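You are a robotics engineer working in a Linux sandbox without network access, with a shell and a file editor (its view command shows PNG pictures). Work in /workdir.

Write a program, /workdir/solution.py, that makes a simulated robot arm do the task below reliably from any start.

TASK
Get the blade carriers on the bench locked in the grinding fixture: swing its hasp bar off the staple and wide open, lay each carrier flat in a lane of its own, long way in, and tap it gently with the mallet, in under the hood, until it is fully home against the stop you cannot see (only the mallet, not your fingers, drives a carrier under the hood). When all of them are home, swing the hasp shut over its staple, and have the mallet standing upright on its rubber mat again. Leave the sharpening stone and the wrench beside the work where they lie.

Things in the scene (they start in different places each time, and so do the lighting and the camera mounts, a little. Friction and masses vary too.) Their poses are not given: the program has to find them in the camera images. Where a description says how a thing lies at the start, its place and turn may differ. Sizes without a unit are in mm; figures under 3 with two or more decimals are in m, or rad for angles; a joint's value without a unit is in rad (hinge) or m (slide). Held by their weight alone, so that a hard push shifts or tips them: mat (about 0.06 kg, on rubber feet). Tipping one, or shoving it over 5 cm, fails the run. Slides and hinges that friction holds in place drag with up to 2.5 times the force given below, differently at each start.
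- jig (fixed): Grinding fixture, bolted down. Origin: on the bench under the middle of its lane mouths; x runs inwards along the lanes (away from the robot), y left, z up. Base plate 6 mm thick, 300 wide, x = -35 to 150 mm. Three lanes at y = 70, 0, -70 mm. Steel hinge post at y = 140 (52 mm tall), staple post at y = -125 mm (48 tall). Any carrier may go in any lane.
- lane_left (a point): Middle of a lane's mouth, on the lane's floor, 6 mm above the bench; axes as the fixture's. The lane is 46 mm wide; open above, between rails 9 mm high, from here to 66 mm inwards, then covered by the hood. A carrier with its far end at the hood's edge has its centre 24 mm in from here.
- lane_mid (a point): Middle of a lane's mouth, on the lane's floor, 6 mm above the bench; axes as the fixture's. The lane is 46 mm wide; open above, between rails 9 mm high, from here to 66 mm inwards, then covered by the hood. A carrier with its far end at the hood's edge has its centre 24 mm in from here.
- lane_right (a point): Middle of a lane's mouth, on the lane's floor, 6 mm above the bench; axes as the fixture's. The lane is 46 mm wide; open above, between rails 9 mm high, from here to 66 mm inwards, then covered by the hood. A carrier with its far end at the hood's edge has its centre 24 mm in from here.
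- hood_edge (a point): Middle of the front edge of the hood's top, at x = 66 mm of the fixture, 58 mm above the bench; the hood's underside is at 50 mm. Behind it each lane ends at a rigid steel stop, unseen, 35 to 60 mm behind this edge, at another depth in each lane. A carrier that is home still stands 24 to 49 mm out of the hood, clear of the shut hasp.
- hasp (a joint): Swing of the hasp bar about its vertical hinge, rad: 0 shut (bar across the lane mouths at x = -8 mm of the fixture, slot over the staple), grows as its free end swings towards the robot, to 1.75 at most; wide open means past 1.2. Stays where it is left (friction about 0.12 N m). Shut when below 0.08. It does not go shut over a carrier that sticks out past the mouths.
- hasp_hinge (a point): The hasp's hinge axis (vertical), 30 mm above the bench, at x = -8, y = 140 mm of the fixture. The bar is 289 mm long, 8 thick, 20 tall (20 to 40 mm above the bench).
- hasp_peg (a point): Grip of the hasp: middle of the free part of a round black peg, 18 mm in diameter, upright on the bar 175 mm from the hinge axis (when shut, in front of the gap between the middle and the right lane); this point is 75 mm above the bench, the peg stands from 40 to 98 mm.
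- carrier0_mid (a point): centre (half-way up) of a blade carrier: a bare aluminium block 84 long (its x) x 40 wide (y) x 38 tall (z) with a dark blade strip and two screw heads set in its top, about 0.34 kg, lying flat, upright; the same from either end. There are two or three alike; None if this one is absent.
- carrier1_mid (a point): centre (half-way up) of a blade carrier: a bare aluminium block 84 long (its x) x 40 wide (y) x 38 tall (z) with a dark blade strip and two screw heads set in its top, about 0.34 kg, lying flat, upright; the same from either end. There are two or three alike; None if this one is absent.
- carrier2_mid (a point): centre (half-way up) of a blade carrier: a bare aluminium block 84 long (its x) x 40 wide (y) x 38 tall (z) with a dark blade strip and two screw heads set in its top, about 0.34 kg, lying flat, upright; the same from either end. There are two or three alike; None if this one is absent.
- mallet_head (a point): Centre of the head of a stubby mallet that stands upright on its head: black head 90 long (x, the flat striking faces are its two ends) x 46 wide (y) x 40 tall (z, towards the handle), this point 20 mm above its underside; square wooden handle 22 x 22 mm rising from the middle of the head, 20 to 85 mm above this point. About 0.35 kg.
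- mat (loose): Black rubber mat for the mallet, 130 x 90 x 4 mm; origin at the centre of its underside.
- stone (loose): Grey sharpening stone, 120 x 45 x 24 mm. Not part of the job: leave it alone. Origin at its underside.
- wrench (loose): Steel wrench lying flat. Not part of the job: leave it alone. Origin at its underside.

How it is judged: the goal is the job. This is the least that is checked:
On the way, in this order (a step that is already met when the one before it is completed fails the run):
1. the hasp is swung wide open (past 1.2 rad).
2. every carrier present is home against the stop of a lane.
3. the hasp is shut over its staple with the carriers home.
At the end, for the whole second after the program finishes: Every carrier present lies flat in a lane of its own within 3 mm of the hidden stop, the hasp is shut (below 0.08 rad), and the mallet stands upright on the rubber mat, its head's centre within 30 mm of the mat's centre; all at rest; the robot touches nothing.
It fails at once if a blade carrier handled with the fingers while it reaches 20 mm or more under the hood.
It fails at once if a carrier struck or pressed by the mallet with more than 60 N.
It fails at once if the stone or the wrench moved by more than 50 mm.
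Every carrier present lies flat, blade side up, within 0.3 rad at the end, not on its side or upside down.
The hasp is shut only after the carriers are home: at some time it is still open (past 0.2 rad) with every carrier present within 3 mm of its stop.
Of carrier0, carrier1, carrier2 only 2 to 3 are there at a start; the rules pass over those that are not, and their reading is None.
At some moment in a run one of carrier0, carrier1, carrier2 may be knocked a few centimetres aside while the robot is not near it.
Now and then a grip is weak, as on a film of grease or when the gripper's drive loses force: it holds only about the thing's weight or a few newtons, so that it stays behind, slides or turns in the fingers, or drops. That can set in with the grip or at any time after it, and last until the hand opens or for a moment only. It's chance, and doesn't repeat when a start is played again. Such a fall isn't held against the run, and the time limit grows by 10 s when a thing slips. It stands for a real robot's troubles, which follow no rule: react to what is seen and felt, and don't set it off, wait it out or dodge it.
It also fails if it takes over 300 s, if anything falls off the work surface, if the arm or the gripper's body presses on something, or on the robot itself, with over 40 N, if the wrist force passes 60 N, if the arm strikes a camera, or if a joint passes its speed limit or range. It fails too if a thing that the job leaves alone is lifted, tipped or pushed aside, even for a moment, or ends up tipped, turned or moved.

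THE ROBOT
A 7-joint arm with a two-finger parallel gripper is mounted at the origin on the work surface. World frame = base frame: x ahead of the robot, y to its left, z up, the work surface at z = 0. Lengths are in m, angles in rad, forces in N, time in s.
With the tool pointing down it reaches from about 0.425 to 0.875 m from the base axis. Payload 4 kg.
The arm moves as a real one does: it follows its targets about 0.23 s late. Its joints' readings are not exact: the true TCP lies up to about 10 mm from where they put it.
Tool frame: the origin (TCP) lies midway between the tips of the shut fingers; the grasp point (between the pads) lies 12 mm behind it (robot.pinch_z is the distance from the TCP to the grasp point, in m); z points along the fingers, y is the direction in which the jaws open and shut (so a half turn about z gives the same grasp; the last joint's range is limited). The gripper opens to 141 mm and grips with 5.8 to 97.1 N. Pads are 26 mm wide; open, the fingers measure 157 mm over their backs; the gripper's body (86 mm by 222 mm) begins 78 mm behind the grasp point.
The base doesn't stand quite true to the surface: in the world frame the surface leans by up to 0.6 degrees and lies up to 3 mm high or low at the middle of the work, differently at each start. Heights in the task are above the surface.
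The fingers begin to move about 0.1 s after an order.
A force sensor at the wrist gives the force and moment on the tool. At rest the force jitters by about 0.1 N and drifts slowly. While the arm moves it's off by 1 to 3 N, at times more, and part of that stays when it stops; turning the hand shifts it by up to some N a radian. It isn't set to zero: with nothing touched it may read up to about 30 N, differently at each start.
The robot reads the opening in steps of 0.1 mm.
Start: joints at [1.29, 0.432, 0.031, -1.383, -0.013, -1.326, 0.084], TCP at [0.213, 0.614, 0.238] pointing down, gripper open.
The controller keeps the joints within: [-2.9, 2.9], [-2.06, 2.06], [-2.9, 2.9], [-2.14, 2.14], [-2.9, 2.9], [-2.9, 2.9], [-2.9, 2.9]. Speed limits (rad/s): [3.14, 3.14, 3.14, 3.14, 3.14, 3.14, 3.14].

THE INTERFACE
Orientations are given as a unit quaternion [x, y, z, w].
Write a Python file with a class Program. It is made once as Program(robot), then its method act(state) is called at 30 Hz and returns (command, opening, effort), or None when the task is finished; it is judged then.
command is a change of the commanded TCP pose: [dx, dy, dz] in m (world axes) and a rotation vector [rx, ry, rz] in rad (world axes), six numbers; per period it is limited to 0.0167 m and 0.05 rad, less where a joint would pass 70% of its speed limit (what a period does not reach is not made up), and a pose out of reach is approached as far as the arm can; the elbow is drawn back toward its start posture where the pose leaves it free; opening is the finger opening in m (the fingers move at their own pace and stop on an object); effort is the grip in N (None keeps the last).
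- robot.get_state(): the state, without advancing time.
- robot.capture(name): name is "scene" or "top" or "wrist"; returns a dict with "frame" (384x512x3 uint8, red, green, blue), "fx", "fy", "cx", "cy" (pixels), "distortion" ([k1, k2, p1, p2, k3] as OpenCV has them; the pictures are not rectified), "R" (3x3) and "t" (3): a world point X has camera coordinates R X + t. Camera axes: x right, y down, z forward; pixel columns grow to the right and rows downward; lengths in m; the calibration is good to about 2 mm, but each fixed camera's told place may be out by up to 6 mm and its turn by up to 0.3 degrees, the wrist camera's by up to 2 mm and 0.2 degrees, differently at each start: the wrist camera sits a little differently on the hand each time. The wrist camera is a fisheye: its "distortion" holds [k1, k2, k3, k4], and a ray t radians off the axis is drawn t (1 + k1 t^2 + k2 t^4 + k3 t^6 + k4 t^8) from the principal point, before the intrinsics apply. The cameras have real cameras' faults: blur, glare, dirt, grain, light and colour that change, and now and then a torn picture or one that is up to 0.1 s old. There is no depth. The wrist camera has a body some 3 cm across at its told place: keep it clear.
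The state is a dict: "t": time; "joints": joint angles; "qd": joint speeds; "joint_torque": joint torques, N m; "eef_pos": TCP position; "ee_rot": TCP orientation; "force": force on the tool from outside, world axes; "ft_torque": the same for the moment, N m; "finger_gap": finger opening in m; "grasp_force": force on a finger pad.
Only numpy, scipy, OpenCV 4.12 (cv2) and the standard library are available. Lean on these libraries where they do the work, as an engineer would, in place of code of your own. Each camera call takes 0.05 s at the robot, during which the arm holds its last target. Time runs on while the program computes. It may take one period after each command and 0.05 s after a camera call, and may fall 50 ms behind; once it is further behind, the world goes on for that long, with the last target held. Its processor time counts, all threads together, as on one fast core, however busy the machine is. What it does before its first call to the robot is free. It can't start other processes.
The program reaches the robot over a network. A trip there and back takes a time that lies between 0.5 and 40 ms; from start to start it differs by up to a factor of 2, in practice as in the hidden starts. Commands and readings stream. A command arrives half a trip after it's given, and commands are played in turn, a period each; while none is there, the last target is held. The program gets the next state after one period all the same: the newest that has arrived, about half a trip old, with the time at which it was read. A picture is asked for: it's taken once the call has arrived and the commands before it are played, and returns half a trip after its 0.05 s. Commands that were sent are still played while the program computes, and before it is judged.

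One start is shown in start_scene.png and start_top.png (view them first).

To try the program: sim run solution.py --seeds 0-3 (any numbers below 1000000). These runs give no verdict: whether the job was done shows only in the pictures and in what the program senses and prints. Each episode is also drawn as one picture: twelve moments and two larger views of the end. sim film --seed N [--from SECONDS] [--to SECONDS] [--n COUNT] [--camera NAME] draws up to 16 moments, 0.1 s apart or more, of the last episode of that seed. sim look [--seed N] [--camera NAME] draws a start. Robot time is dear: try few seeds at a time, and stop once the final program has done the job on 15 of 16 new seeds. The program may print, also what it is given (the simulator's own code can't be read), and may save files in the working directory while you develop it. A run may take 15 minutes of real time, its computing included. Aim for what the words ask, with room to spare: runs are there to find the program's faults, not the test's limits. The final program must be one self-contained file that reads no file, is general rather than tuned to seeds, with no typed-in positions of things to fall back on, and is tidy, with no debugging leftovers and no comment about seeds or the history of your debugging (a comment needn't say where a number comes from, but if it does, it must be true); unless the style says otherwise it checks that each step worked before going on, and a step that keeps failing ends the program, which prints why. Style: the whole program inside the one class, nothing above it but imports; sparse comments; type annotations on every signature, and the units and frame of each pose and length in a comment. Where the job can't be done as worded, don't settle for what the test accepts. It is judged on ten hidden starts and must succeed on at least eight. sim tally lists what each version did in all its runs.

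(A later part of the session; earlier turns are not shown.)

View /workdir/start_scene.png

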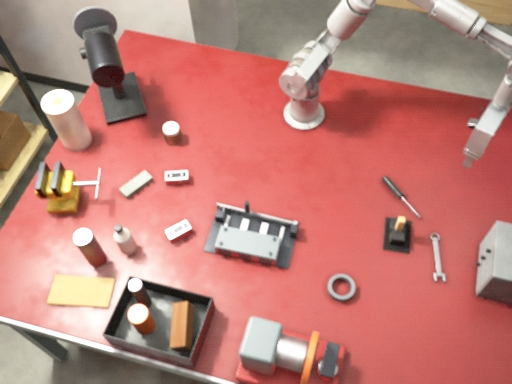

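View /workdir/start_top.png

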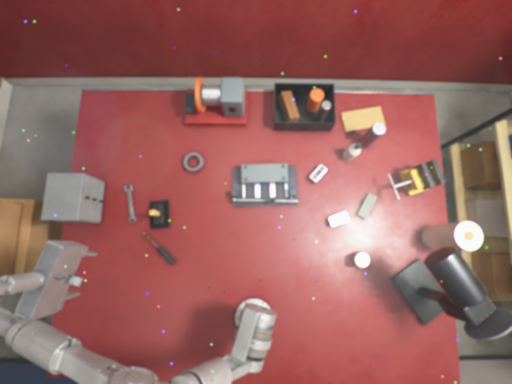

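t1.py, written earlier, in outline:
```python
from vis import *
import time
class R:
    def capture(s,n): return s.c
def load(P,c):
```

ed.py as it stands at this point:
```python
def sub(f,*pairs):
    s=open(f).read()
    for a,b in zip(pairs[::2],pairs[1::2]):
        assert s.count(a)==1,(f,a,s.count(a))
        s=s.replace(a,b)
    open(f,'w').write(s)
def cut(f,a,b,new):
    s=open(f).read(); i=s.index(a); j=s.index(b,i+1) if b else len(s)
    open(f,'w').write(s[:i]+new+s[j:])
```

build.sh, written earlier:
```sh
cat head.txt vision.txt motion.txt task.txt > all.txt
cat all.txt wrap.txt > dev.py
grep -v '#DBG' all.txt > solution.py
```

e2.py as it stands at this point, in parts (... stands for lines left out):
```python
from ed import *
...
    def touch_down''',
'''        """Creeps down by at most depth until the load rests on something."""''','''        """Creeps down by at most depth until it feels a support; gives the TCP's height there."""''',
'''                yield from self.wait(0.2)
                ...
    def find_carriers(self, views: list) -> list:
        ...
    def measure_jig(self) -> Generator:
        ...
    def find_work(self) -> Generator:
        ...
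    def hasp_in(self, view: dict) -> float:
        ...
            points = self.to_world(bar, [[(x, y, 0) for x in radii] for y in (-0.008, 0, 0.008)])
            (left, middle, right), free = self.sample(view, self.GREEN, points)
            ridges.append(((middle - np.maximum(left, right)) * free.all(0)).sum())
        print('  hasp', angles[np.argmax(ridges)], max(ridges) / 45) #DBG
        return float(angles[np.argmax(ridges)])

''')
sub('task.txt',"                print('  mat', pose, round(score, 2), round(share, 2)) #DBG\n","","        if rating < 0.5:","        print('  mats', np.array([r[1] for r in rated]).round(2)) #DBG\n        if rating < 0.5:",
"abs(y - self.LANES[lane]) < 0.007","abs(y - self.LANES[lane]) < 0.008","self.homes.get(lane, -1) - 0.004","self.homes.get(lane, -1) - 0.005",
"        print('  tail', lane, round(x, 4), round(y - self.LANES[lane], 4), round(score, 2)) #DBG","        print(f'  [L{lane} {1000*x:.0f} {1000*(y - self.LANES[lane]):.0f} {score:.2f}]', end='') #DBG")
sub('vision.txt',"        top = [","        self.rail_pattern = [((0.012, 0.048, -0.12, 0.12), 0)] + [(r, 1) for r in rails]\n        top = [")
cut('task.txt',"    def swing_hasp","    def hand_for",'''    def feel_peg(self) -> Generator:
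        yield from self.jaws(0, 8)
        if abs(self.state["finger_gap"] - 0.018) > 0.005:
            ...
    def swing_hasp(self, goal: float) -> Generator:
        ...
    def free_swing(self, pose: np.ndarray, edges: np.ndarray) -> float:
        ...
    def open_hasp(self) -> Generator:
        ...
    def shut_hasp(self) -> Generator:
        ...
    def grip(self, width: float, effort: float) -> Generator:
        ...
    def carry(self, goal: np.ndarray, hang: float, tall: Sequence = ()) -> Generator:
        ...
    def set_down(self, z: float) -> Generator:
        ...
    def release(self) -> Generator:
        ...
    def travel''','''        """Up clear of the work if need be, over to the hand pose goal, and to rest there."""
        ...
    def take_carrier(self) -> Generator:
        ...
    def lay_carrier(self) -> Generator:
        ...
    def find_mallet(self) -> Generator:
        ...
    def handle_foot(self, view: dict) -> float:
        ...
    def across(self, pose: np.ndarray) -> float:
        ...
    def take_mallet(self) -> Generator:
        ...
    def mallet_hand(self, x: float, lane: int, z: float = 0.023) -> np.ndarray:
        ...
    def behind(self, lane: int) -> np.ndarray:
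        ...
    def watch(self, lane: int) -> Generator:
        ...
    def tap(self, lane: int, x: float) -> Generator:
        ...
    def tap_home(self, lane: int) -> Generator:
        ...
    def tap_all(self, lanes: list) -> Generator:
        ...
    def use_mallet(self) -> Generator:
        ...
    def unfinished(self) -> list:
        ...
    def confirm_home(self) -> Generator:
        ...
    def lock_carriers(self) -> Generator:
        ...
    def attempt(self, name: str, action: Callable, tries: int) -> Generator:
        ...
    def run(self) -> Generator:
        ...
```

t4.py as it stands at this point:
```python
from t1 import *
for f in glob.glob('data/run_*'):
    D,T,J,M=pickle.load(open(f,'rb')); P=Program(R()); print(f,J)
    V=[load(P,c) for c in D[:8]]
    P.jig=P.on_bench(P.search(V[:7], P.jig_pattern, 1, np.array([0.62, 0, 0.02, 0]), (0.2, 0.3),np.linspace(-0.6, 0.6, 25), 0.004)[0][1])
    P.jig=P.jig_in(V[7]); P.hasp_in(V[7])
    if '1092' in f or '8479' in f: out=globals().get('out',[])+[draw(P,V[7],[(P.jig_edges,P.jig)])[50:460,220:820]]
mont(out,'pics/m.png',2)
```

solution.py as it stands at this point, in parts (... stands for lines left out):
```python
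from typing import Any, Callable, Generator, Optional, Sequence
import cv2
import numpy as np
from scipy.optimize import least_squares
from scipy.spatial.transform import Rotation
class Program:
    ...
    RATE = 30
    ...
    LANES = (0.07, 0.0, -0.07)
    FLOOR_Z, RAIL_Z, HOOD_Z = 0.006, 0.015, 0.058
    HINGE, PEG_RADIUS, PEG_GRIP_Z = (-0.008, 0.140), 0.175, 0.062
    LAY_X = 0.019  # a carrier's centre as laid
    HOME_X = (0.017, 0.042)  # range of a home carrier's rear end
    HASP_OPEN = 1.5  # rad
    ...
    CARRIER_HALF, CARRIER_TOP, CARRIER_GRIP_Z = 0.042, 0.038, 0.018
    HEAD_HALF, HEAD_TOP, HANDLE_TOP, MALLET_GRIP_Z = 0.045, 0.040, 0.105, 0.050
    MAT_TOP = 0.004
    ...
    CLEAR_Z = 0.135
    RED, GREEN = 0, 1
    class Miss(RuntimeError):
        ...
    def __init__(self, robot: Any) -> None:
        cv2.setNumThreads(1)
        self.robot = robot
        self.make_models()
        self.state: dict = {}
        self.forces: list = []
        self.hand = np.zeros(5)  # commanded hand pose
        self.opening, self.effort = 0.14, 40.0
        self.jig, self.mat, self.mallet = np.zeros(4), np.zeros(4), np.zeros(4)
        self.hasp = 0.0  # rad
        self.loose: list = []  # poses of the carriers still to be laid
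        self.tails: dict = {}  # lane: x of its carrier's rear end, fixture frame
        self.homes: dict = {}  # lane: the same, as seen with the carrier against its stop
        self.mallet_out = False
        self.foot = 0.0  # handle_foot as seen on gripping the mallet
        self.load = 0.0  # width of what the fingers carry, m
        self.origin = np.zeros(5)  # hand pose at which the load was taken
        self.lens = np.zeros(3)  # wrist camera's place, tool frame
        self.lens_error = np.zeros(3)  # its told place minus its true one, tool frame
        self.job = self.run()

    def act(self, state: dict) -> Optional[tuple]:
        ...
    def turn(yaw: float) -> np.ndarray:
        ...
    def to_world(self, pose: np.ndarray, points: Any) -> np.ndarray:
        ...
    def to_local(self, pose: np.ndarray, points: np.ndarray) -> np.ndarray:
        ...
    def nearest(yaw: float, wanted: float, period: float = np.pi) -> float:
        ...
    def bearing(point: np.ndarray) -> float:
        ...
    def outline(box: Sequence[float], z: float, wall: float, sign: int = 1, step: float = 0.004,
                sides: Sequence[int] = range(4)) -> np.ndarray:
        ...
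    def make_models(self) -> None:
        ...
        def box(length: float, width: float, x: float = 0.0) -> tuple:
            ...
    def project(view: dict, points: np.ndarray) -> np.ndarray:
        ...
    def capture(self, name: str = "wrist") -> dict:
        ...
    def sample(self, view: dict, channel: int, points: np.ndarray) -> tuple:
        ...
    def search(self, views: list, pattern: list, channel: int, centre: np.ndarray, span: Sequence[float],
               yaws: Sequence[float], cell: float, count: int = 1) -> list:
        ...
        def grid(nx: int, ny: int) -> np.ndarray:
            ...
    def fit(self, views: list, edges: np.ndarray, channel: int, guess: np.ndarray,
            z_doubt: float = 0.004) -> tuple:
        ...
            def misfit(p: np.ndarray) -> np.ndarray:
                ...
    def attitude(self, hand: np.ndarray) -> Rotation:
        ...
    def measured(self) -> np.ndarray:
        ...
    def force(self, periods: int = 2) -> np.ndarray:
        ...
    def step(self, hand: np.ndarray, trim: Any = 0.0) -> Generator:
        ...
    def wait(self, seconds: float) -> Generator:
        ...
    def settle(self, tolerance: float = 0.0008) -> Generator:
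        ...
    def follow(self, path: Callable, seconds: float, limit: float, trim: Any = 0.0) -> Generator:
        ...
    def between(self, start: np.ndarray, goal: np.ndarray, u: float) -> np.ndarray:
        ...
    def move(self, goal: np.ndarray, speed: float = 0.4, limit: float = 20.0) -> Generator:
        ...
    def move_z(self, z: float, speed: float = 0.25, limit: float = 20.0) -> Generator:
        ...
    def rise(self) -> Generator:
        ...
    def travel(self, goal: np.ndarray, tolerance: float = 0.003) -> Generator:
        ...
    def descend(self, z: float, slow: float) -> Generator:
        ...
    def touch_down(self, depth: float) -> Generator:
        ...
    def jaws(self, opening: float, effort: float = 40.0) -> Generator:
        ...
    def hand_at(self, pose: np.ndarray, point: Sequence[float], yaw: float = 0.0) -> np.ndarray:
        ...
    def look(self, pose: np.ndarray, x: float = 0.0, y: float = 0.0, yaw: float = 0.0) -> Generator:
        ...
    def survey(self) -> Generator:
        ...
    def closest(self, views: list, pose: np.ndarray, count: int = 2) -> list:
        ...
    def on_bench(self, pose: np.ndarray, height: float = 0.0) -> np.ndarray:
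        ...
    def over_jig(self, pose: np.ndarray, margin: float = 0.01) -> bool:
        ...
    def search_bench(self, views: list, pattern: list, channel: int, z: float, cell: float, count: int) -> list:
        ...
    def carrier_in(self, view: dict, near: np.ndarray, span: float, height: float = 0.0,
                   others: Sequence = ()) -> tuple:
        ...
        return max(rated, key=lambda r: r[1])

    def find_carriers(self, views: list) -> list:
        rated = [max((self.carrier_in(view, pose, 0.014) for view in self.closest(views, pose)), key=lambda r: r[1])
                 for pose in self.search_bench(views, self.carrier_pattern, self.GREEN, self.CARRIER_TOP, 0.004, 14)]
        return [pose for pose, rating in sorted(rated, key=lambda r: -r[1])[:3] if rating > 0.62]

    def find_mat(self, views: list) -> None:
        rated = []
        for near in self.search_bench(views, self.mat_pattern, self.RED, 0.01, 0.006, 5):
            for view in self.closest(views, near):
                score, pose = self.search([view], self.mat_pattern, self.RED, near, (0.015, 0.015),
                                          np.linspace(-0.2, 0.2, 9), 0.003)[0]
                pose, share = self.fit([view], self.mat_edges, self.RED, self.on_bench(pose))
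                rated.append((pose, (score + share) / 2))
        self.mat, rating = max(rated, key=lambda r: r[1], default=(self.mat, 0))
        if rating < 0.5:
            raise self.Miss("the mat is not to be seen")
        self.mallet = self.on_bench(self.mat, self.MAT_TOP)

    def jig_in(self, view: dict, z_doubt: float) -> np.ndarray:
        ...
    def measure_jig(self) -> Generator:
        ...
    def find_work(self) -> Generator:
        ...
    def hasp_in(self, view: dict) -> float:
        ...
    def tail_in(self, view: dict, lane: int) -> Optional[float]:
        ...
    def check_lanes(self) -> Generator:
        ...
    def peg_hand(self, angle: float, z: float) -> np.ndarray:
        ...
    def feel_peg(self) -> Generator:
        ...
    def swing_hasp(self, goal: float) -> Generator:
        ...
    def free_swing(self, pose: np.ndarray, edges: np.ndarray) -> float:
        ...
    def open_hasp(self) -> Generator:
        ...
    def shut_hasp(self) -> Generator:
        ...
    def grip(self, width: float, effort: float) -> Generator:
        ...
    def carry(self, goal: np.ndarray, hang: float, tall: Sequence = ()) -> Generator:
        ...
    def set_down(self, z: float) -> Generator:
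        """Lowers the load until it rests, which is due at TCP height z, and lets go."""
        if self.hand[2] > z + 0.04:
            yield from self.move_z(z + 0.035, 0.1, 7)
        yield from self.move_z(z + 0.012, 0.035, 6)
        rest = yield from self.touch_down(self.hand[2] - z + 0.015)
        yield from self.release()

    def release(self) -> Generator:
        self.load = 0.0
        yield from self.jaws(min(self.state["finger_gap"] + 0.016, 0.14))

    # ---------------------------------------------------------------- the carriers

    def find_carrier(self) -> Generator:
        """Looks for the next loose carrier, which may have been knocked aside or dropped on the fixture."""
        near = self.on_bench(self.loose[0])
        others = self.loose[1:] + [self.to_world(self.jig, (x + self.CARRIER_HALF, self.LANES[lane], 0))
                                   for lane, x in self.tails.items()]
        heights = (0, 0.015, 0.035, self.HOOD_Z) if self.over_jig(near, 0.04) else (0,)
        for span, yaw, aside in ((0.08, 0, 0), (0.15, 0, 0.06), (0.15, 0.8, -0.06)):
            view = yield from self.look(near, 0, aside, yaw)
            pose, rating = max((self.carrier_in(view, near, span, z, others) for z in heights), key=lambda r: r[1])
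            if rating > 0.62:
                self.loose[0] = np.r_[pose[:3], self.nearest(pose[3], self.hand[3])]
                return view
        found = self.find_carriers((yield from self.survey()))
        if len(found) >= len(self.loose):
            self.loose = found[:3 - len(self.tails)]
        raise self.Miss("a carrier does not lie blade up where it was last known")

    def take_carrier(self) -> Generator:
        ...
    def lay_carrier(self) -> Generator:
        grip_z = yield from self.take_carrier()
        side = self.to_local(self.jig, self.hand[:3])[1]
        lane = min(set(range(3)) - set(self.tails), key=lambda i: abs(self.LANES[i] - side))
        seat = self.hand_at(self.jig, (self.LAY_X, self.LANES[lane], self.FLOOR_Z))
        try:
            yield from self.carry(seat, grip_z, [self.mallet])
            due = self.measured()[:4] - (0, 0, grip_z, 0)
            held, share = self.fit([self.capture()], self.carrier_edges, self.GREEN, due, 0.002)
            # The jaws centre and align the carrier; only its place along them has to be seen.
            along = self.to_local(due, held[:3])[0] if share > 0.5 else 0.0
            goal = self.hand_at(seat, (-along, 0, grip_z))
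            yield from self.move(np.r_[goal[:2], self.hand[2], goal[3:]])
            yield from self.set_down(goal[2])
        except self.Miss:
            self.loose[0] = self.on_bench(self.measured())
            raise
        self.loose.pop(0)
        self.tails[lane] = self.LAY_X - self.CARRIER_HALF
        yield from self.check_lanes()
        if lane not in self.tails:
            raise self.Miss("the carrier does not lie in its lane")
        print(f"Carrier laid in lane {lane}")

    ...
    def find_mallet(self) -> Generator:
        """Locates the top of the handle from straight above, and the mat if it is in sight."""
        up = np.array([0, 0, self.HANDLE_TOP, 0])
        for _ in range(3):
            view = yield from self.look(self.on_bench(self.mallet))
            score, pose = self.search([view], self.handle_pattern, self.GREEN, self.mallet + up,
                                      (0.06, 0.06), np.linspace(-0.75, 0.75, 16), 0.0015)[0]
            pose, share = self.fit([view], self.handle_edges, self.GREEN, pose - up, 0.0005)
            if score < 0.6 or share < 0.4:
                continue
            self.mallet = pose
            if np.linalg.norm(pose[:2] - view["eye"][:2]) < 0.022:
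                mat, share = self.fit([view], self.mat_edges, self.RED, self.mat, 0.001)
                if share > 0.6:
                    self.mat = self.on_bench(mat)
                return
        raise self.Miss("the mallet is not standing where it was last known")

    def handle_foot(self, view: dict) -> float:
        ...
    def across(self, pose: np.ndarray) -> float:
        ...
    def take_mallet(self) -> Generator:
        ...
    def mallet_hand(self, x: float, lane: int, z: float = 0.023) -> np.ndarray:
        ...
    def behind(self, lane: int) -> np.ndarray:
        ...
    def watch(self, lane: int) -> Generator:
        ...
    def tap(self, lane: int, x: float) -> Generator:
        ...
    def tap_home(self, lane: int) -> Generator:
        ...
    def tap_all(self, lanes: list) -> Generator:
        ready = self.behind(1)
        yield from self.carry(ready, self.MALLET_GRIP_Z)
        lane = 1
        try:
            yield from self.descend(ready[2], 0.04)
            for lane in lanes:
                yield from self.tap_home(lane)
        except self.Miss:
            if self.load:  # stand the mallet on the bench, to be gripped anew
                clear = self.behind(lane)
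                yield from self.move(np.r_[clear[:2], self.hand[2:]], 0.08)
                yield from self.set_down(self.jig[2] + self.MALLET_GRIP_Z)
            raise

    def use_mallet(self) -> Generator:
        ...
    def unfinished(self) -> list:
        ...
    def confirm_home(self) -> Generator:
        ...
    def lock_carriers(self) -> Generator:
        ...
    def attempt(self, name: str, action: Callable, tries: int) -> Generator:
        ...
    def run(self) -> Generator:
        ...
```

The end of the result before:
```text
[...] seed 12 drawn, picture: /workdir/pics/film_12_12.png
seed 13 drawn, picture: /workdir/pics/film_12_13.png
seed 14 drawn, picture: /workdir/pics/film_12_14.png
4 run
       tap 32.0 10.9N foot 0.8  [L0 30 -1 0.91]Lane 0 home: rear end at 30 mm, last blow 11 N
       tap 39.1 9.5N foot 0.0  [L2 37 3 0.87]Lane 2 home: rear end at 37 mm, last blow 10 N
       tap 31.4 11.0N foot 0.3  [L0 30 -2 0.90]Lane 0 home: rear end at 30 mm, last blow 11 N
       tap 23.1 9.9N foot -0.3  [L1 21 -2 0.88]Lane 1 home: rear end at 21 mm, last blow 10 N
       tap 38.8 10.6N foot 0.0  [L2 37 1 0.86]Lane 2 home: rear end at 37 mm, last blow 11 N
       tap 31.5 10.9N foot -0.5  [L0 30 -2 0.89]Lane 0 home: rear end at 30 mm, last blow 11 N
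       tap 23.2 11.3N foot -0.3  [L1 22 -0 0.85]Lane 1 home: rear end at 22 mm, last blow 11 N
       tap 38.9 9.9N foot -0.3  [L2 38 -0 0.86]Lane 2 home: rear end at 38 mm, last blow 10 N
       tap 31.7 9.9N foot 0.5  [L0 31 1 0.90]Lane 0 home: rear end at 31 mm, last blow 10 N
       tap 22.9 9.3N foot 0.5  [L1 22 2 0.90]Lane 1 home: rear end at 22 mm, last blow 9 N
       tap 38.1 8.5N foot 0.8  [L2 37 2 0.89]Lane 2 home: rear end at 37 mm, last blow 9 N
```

```bash
cd /workdir; cat > t5.py <<'E'
from t1 import *
out=[]
for n in (84798704,109281862):
    D,T,J,M=pickle.load(open(f'data/run_{n}.pkl','rb')); P=Program(R()); print(M)
    V=[load(P,c) for c in D]
    for v in P.closest(V[:7],M)+[v for v in V[7:] if np.linalg.norm(v['eye'][:2]-M[:2])<.03][-2:]:
        I=draw(P,v,[(P.mat_edges,M)]); u=(P.project(v,M[:3])*2).astype(int).clip(180,None); out.append(I[u[1]-180:u[1]+180,u[0]-180:u[0]+180])
mont(out,'pics/m.png',4)
E
python3 t5.py
```

View /workdir/pics/m.png

View /workdir/pics/film_12_12.png

```text
[ 0.5358 -0.3676 -0.0019  0.492 ]
[ 0.5656  0.3885 -0.0013 -0.1455]
```

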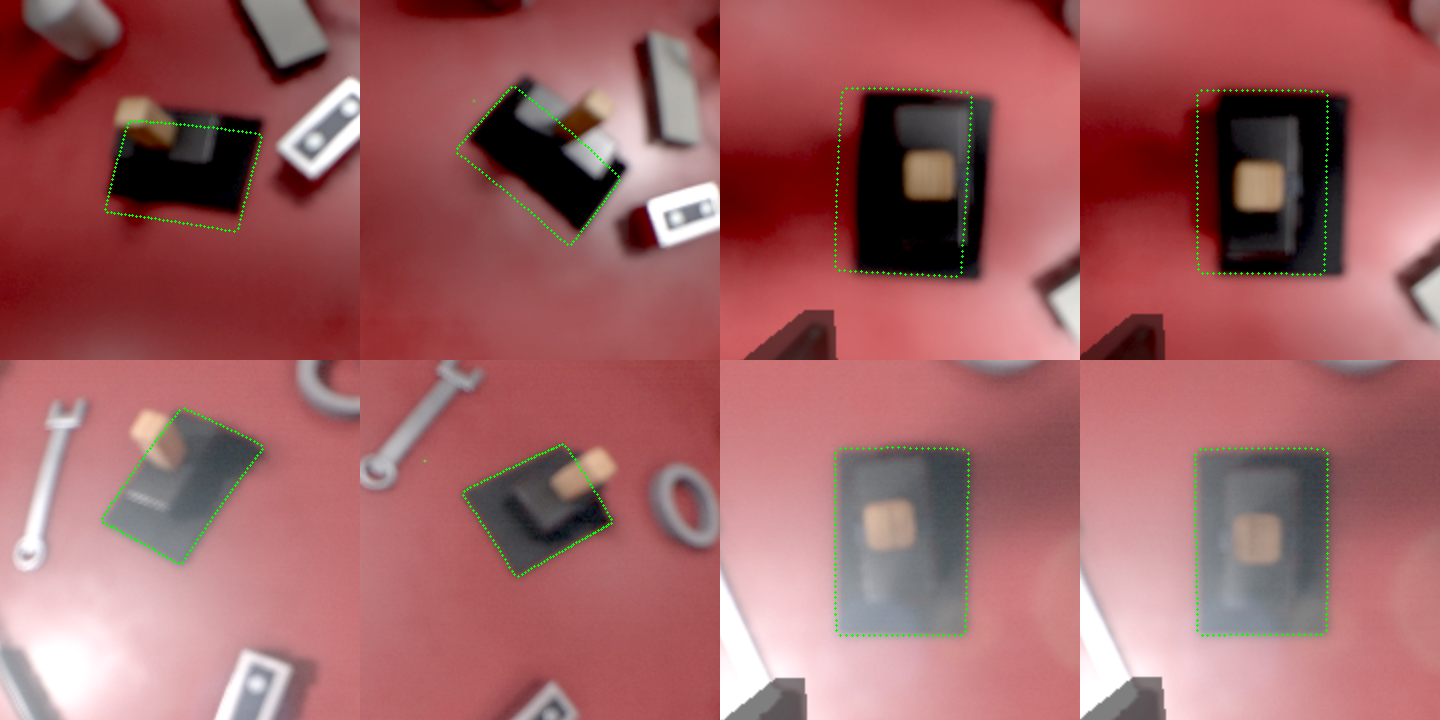

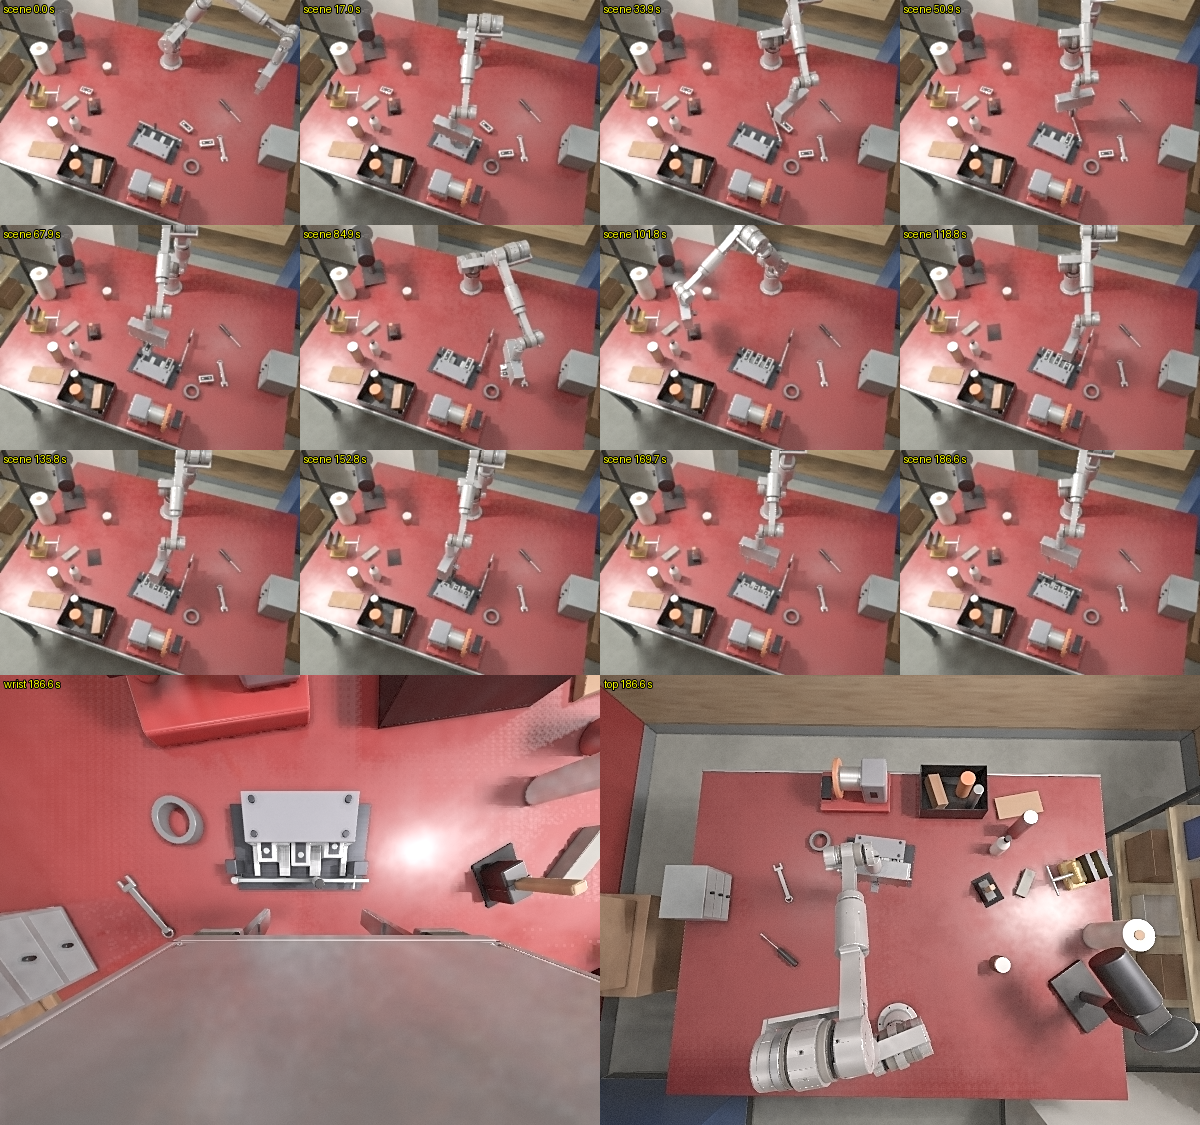

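```bash
cd /workdir; cat > e5.py <<'E'
from ed import *
cut('task.txt',"    def find_mat(","        print('  mats'",'''    def mat_in(self, view: dict, near: np.ndarray) -> tuple:
        """Pose and rating (0 to 1) of the mat; the mallet on it can mislead the search, hence several fits."""
        score, pose = self.search([view], self.mat_pattern, self.RED, self.on_bench(near, self.MAT_TOP),
                                  (0.025, 0.025), np.linspace(-0.25, 0.25, 11), 0.003)[0]
        starts = [self.on_bench(self.hand_at(pose, (x, y, 0)))
                  for x, y in ((0, 0), (0.01, 0), (-0.01, 0), (0, 0.01), (0, -0.01))]
        pose, share = max((self.fit([view], self.mat_edges, self.RED, start) for start in starts), key=lambda r: r[1])
        return self.on_bench(pose), (score + share) / 2

    def find_mat(self, views: list) -> None:
        rated = [self.mat_in(view, near) for near in self.search_bench(views, self.mat_pattern, self.RED, 0.01, 0.006, 6)
                 for view in self.closest(views, near)]
        self.mat, rating = max(rated, key=lambda r: r[1], default=(self.mat, 0))
''')
sub('task.txt','''                mat, share = self.fit([view], self.mat_edges, self.RED, self.mat, 0.001)
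                if share > 0.6:
                    self.mat = self.on_bench(mat)
''','''                mat, rating = self.mat_in(view, self.mat)
                print('  mat', mat, rating) #DBG
                if rating > 0.65:
                    self.mat = mat
''',"        if rating < 0.5:","        if rating < 0.45:",
"        if len(found) >= len(self.loose):","        if len(found) + len(self.tails) >= self.known:",
"        side = self.to_local(self.jig, self.hand[:3])[1]\n","        self.known = max(self.known, len(self.tails) + 1)\n        side = self.to_local(self.jig, self.hand[:3])[1]\n",
"""            self.loose[0] = self.on_bench(self.measured())
""","""            yield from self.put_back(grip_z, [self.mallet])
            self.loose[0] = self.on_bench(self.measured())
""","""        finally:
""","""        except self.Miss:
            yield from self.put_back(self.MALLET_GRIP_Z)
            raise
        finally:
""","    def release",'''    def put_back(self, hang: float, tall: Sequence = ()) -> Generator:
        if self.load:
            yield from self.carry(self.origin, hang, tall)
            yield from self.set_down(self.origin[2])

    def release''')
sub('head.txt',"        self.tails: dict","        self.known = 2  # number of carriers there are for certain\n        self.tails: dict")
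E
python3 e5.py; sh build.sh
cat > t6.py <<'E'
from t1 import *
for f in glob.glob('data/run_*'):
    D,T,J,M=pickle.load(open(f,'rb')); P=Program(R()); P.jig=J
    P.find_mat([load(P,c) for c in D[:7]]); print(P.mat,M)
E
python3 t6.py
cat > inj.txt <<'E'
_B2=Program
class Program(_B2):
    done=set(); left=0
    def act(s,st):
        o=super().act(st)
        if o is None: return o
        d=np.linalg.norm(st['eef_pos'][:2]-s.origin[:2]); L=s.to_local(s.jig,st['eef_pos'])
        ev=dict(a=s.load==.04 and d>.1 and not s.tails, b=s.load==.04 and len(s.tails)==1 and abs(L[1])<.085 and abs(L[0])<.05,
                c=s.load==.022 and len(s.homes)==1 and max(s.tails[i] for i in s.unfinished())>0, d=s.load==.022 and d>.1 and not s.homes)
        for k in WHICH:
            if ev[k] and k not in s.done: s.done.add(k); s.left=10; s.w=s.load+.006; print('INJECT',k,st['t'],L)
        if s.left: s.left-=1; return o[0],s.w,o[2]
        return o
E
(cat dev.py; echo "WHICH='ac'"; cat inj.txt) > injA.py; (cat dev.py; echo "WHICH='bd'"; cat inj.txt) > injB.py
sim run injA.py --seeds 15 > logA.txt & sim run injB.py --seeds 16 > logB.txt; wait; grep -v '^ *tap.*\]$' logA.txt logB.txt -h
```

```text
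  mats [0.75 0.66 0.3  0.35 0.36 0.33 0.35 0.2  0.3  0.3 ]
[ 0.3391 -0.2486  0.0022 -0.0627] [ 0.341  -0.2493  0.0022 -0.0628]
  mats [0.34 0.38 0.66 0.63 0.4  0.39]
[ 0.5796  0.4131 -0.0041  0.5812] [ 0.5773  0.4104 -0.0091  0.5772]
  mats [0.76 0.73 0.28 0.39 0.38 0.31]
[ 0.4891  0.4232 -0.0001  0.0487] [ 0.4881  0.4245 -0.0001  0.0594]
  mats [0.77 0.77 0.32 0.34]
[ 0.6339 -0.3066 -0.0001  0.0643] [ 0.6263 -0.3063 -0.0042  0.0561]
  mats [0.76 0.7  0.36 0.35 0.43 0.37]
[ 0.5649  0.3868 -0.0013 -0.1411] [ 0.5656  0.3885 -0.0013 -0.1455]
  mats [0.83 0.67 0.28 0.41 0.38 0.45 0.36 0.37]
[ 0.4593  0.3245 -0.005   0.2434] [ 0.4598  0.3238 -0.0074  0.2398]
  mats [0.74 0.66 0.11 0.4  0.36 0.25 0.09 0.34]
[ 0.5451 -0.3799  0.0031  0.4841] [ 0.5358 -0.3676 -0.0019  0.492 ]
seed 15: ran (123.79 s, 9.22 s of it while the program computed)
  peaks (forces smoothed over 0.04 s; joint_speed as a share of its limit): {'wrist_N': 33.04, 'joint_speed': 0.48}
  printed:
      mats [0.81 0.75 0.13 0.38 0.35 0.4  0.42 0.25]
      carriers [0.93 0.88 0.8  0.36 0.48 0.22 0.18]
      jig [ 0.5753  0.0652  0.0004 -0.1726] [0.3  0.4  0.81 0.8  0.79 0.6  0.54]
      hood -0.0008611322689693057
      jig [ 0.5753  0.0652  0.0004 -0.1731] [0.3  0.4  0.8  0.81 0.81 0.57 0.54]
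      jig [ 0.5733  0.0615 -0.0005 -0.1742] [0.33 0.78 0.78 0.79 0.79 0.54 0.58]
      lens error [-0.0013  0.0026]
      hasp 0.066 135.01067
    Found the fixture, the mat and 3 carriers
    Hasp swung to 1.21 rad
      carrier [ 0.453   0.2444 -0.0009 -0.3842] [ 0.4554  0.2427  0.0036 -0.3852] 0.9538065851744959
      two views [ 0.4556  0.2426  0.0027 -0.3862] 0.8518518518518519
      grip 37.725 0.03944 59.99976396560669
    INJECT a 39.2583 [-0.0522  0.1179  0.1069]
    At 40 s, locking the carriers in: the load fell from the fingers
      carrier [ 0.6084  0.1289 -0.0009 -0.1756] [0.5377 0.1711 0.0203 0.1833] 0.5388615552721352
      carrier [ 0.6084  0.1289 -0.0009 -0.1756] [0.5881 0.2775 0.0565 1.0787] 0.5743854205782821
      carrier [ 0.6084  0.1289 -0.0009 -0.1756] [0.5862 0.3036 0.0091 1.0798] 0.6279325293398452
      two views [0.5865 0.308  0.0031 1.0678] 0.8888888888888888
      grip 51.4833 0.039712 59.99600887298584
      held [ 0.0019 -0.0006 -0.0179] 0.008663914339432338 0.8717948717948718
    bump 55.5917 [ 1.0104  0.0691 10.1614] [ 0.6051  0.1284  0.057  -0.1731  0.    ]
      rests 57.6917 0.0368
      [L0 -22 -12 0.35]  [L0 -22 -12 0.36]  [L0 -4 -11 0.45]At 62 s, locking the carriers in: the carrier does not lie in its lane
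      carrier [ 0.5882  0.1313 -0.0009 -0.1731] [0.5147 0.0905 0.0035 0.1527] 0.5776698534135465
      carrier [ 0.5882  0.1313 -0.0009 -0.1731] [ 0.5582  0.1566 -0.0031 -0.1805] 0.5020684476980228
      carrier [ 0.5882  0.1313 -0.0009 -0.1731] [ 0.5131  0.0914 -0.0042  0.1621] 0.5734317070908017
      carriers [0.75 0.54 0.45 0.25 0.43 0.21 0.27 0.19]
    At 75 s, locking the carriers in: a carrier does not lie blade up where it was last known
      carrier [ 0.5882  0.1313 -0.0009 -0.1731] [ 0.5127  0.0897 -0.002   0.1497] 0.5620633672784876
      carrier [ 0.5882  0.1313 -0.0009 -0.1731] [ 0.5579  0.1564 -0.0057 -0.178 ] 0.5119975080195162
      carrier [ 0.5882  0.1313 -0.0009 -0.1731] [ 0.5154  0.0904 -0.0005  0.169 ] 0.5367601130200529
      carriers [0.77 0.55 0.39 0.24 0.44 0.19 0.29 0.25]
    At 90 s, locking the carriers in: a carrier does not lie blade up where it was last known
      carrier [ 0.5882  0.1313 -0.0009 -0.1731] [ 0.5129  0.0896 -0.002   0.1479] 0.5708681411213345
      carrier [ 0.5882  0.1313 -0.0009 -0.1731] [ 0.5586  0.1568  0.0008 -0.1774] 0.5222124918219969
      carrier [ 0.5882  0.1313 -0.0009 -0.1731] [ 0.5147  0.0908 -0.0008  0.1727] 0.5260227795304924
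      carriers [0.82 0.54 0.28 0.23 0.43 0.2  0.29 0.19]
    At 106 s, locking the carriers in: a carrier does not lie blade up where it was last known
      carrier [ 0.5882  0.1313 -0.0009 -0.1731] [ 0.5128  0.0897 -0.002   0.1471] 0.5707972711986966
      carrier [ 0.5882  0.1313 -0.0009 -0.1731] [ 0.5589  0.1571  0.0026 -0.1799] 0.5376526270945048
      carrier [ 0.5882  0.1313 -0.0009 -0.1731] [ 0.5152  0.0906 -0.0006  0.1701] 0.5208614773448856
      carriers [0.81 0.54 0.34 0.23 0.42 0.2  0.19 0.28 0.04]
    At 121 s, locking the carriers in: a carrier does not lie blade up where it was last known
    Stopped at 122 s: locking the carriers in failed 6 times
    data/run_75721359.pkl
seed 15 drawn, picture: /workdir/pics/film_14_15.png
1 run
seed 16: ran (133.87 s, 1.62 s of it while the program computed)
  peaks (forces smoothed over 0.04 s; joint_speed as a share of its limit): {'wrist_N': 14.62, 'joint_speed': 0.38}
  printed:
      mats [0.76 0.84 0.02 0.37 0.37 0.38 0.41 0.26]
      carriers [0.85 0.4  0.81 0.47 0.17 0.36 0.19]
      jig [ 0.584   0.0352  0.0028 -0.0638] [0.42 0.43 0.86 0.88 0.87 0.65 0.86]
      hood 0.0031640547584407264
      jig [ 0.584   0.0352  0.0027 -0.0634] [0.4  0.42 0.86 0.87 0.85 0.65 0.86]
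      jig [ 0.5852  0.0321  0.0019 -0.0617] [0.35 0.39 0.48 0.84 0.84 0.08 0.54]
      lens error [-0.0022  0.0008]
      hasp 0.078 81.73964
    Found the fixture, the mat and 2 carriers
    Hasp swung to 1.50 rad
      carrier [0.4391 0.255  0.0032 0.2581] [0.4415 0.2555 0.0048 0.2581] 0.8275996168791238
      two views [0.4417 0.2554 0.0047 0.2605] 0.7870370370370371
      grip 37.2833 0.039576 60.00140905380249
      held [ 0.001  -0.     -0.0255] 0.0028727508768164045 0.8863636363636364
      rests 44.225 0.0022
      [L0 -25 0 0.90]  [L0 -24 0 0.89]Carrier laid in lane 0
      carrier [0.6063 0.352  0.0032 0.7223] [0.6109 0.3532 0.0051 0.7254] 0.9394695940664259
      two views [0.611  0.3532 0.0043 0.7264] 0.9907407407407407
      grip 54.125 0.039712 59.99388635158539
    INJECT b 55.9917 [0.0343 0.0797 0.0965]
    At 57 s, locking the carriers in: the load fell from the fingers
      [L0 -24 1 0.89]  [L0 -24 1 0.89]  carrier [ 0.6068  0.0351  0.0032 -0.0614] [ 0.5884 -0.0216  0.0066 -1.3854] 0.6873405974800304
      two views [ 0.5893 -0.0203  0.026  -1.3795] 0.9351851851851852
      grip 65.725 0.039712 59.8414403096028
      held [ 0.001  -0.0001 -0.0214] 0.023429913716618483 0.8478260869565217
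    bump 70.5 [-1.6102  0.2312  6.1735] [ 0.5996 -0.0368  0.0392 -0.0634  0.    ]
      rests 73.1667 0.0154
      [L0 -25 0 0.90]  [L0 -24 0 0.89]  [L2 -31 -2 0.93]  [L2 -31 -3 0.93]Carrier laid in lane 2
      handle 0.918207585811615 [ 0.5433 -0.3401  0.004   0.1822] 1.0
      mat [ 0.5445 -0.3354  0.0032  0.067 ] 0.8566050014712594
      head 0.005469603994677706
      grip 86.5417 0.021624 89.95385474263458
    INJECT d 88.1583 [-0.0098 -0.2727  0.1307]
    At 89 s, locking the carriers in: the load fell from the fingers
      [L0 -25 0 0.90]  [L0 -25 0 0.89]  [L2 -31 -2 0.94]  [L2 -31 -2 0.93]  handle 0.46578529477119446 [ 0.5589 -0.0399  0.0071  0.0846] 0.6388888888888888
      handle 0.4794318974018097 [ 0.5572 -0.0406  0.0071 -0.0209] 0.5833333333333334
      handle 0.5997114181518555 [ 0.5234 -0.0597  0.0072 -0.0911] 0.6111111111111112
    At 94 s, locking the carriers in: the mallet is not standing where it was last known
      [L0 -24 0 0.88]  [L0 -25 0 0.89]  [L2 -31 -2 0.93]  [L2 -31 -2 0.93]  handle 0.6017849445343018 [ 0.5239 -0.0582  0.0072 -0.0312] 0.6944444444444444
      handle 0.6531726717948914 [ 0.5224 -0.0694  0.0072 -0.0693] 0.5208333333333334
      mat [ 0.5453 -0.3374  0.0032  0.0701] 0.857617726651105
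      head -0.010854426276822041
      grip 109.7167 0.000408 0.0
    At 110 s, locking the carriers in: the fingers did not close on the expected width
      [L0 -25 0 0.89]  [L0 -25 0 0.89]  [L2 -31 -2 0.93]  [L2 -31 -2 0.93]  handle 0.46767348051071167 [ 0.5873 -0.0229  0.0072 -0.0765] 0.8333333333333334
      handle 0.4638480544090271 [ 0.5148 -0.0704  0.0072 -0.8193] 0.0
      handle 0.502097487449646 [ 0.5201 -0.0718  0.0072 -1.1369] 0.22916666666666666
    At 116 s, locking the carriers in: the mallet is not standing where it was last known
      [L0 -24 0 0.89]  [L0 -24 0 0.89]  [L2 -31 -2 0.93]  [L2 -31 -2 0.93]  handle 0.4779478907585144 [ 0.5871 -0.0228  0.0072 -0.0813] 0.7083333333333334
      handle 0.680958092212677 [ 0.5223 -0.0739  0.0072 -0.0686] 0.5208333333333334
      mat [ 0.5452 -0.3377  0.0032  0.0703] 0.83364629203623
      head -0.010867046244698354
      grip 131.1333 0.000408 0.0
    At 131 s, locking the carriers in: the fingers did not close on the expected width
    Stopped at 132 s: locking the carriers in failed 6 times
    data/run_82617578.pkl
seed 16 drawn, picture: /workdir/pics/film_13_16.png
1 run
```

View /workdir/pics/film_14_15.png

View /workdir/pics/film_13_16.png

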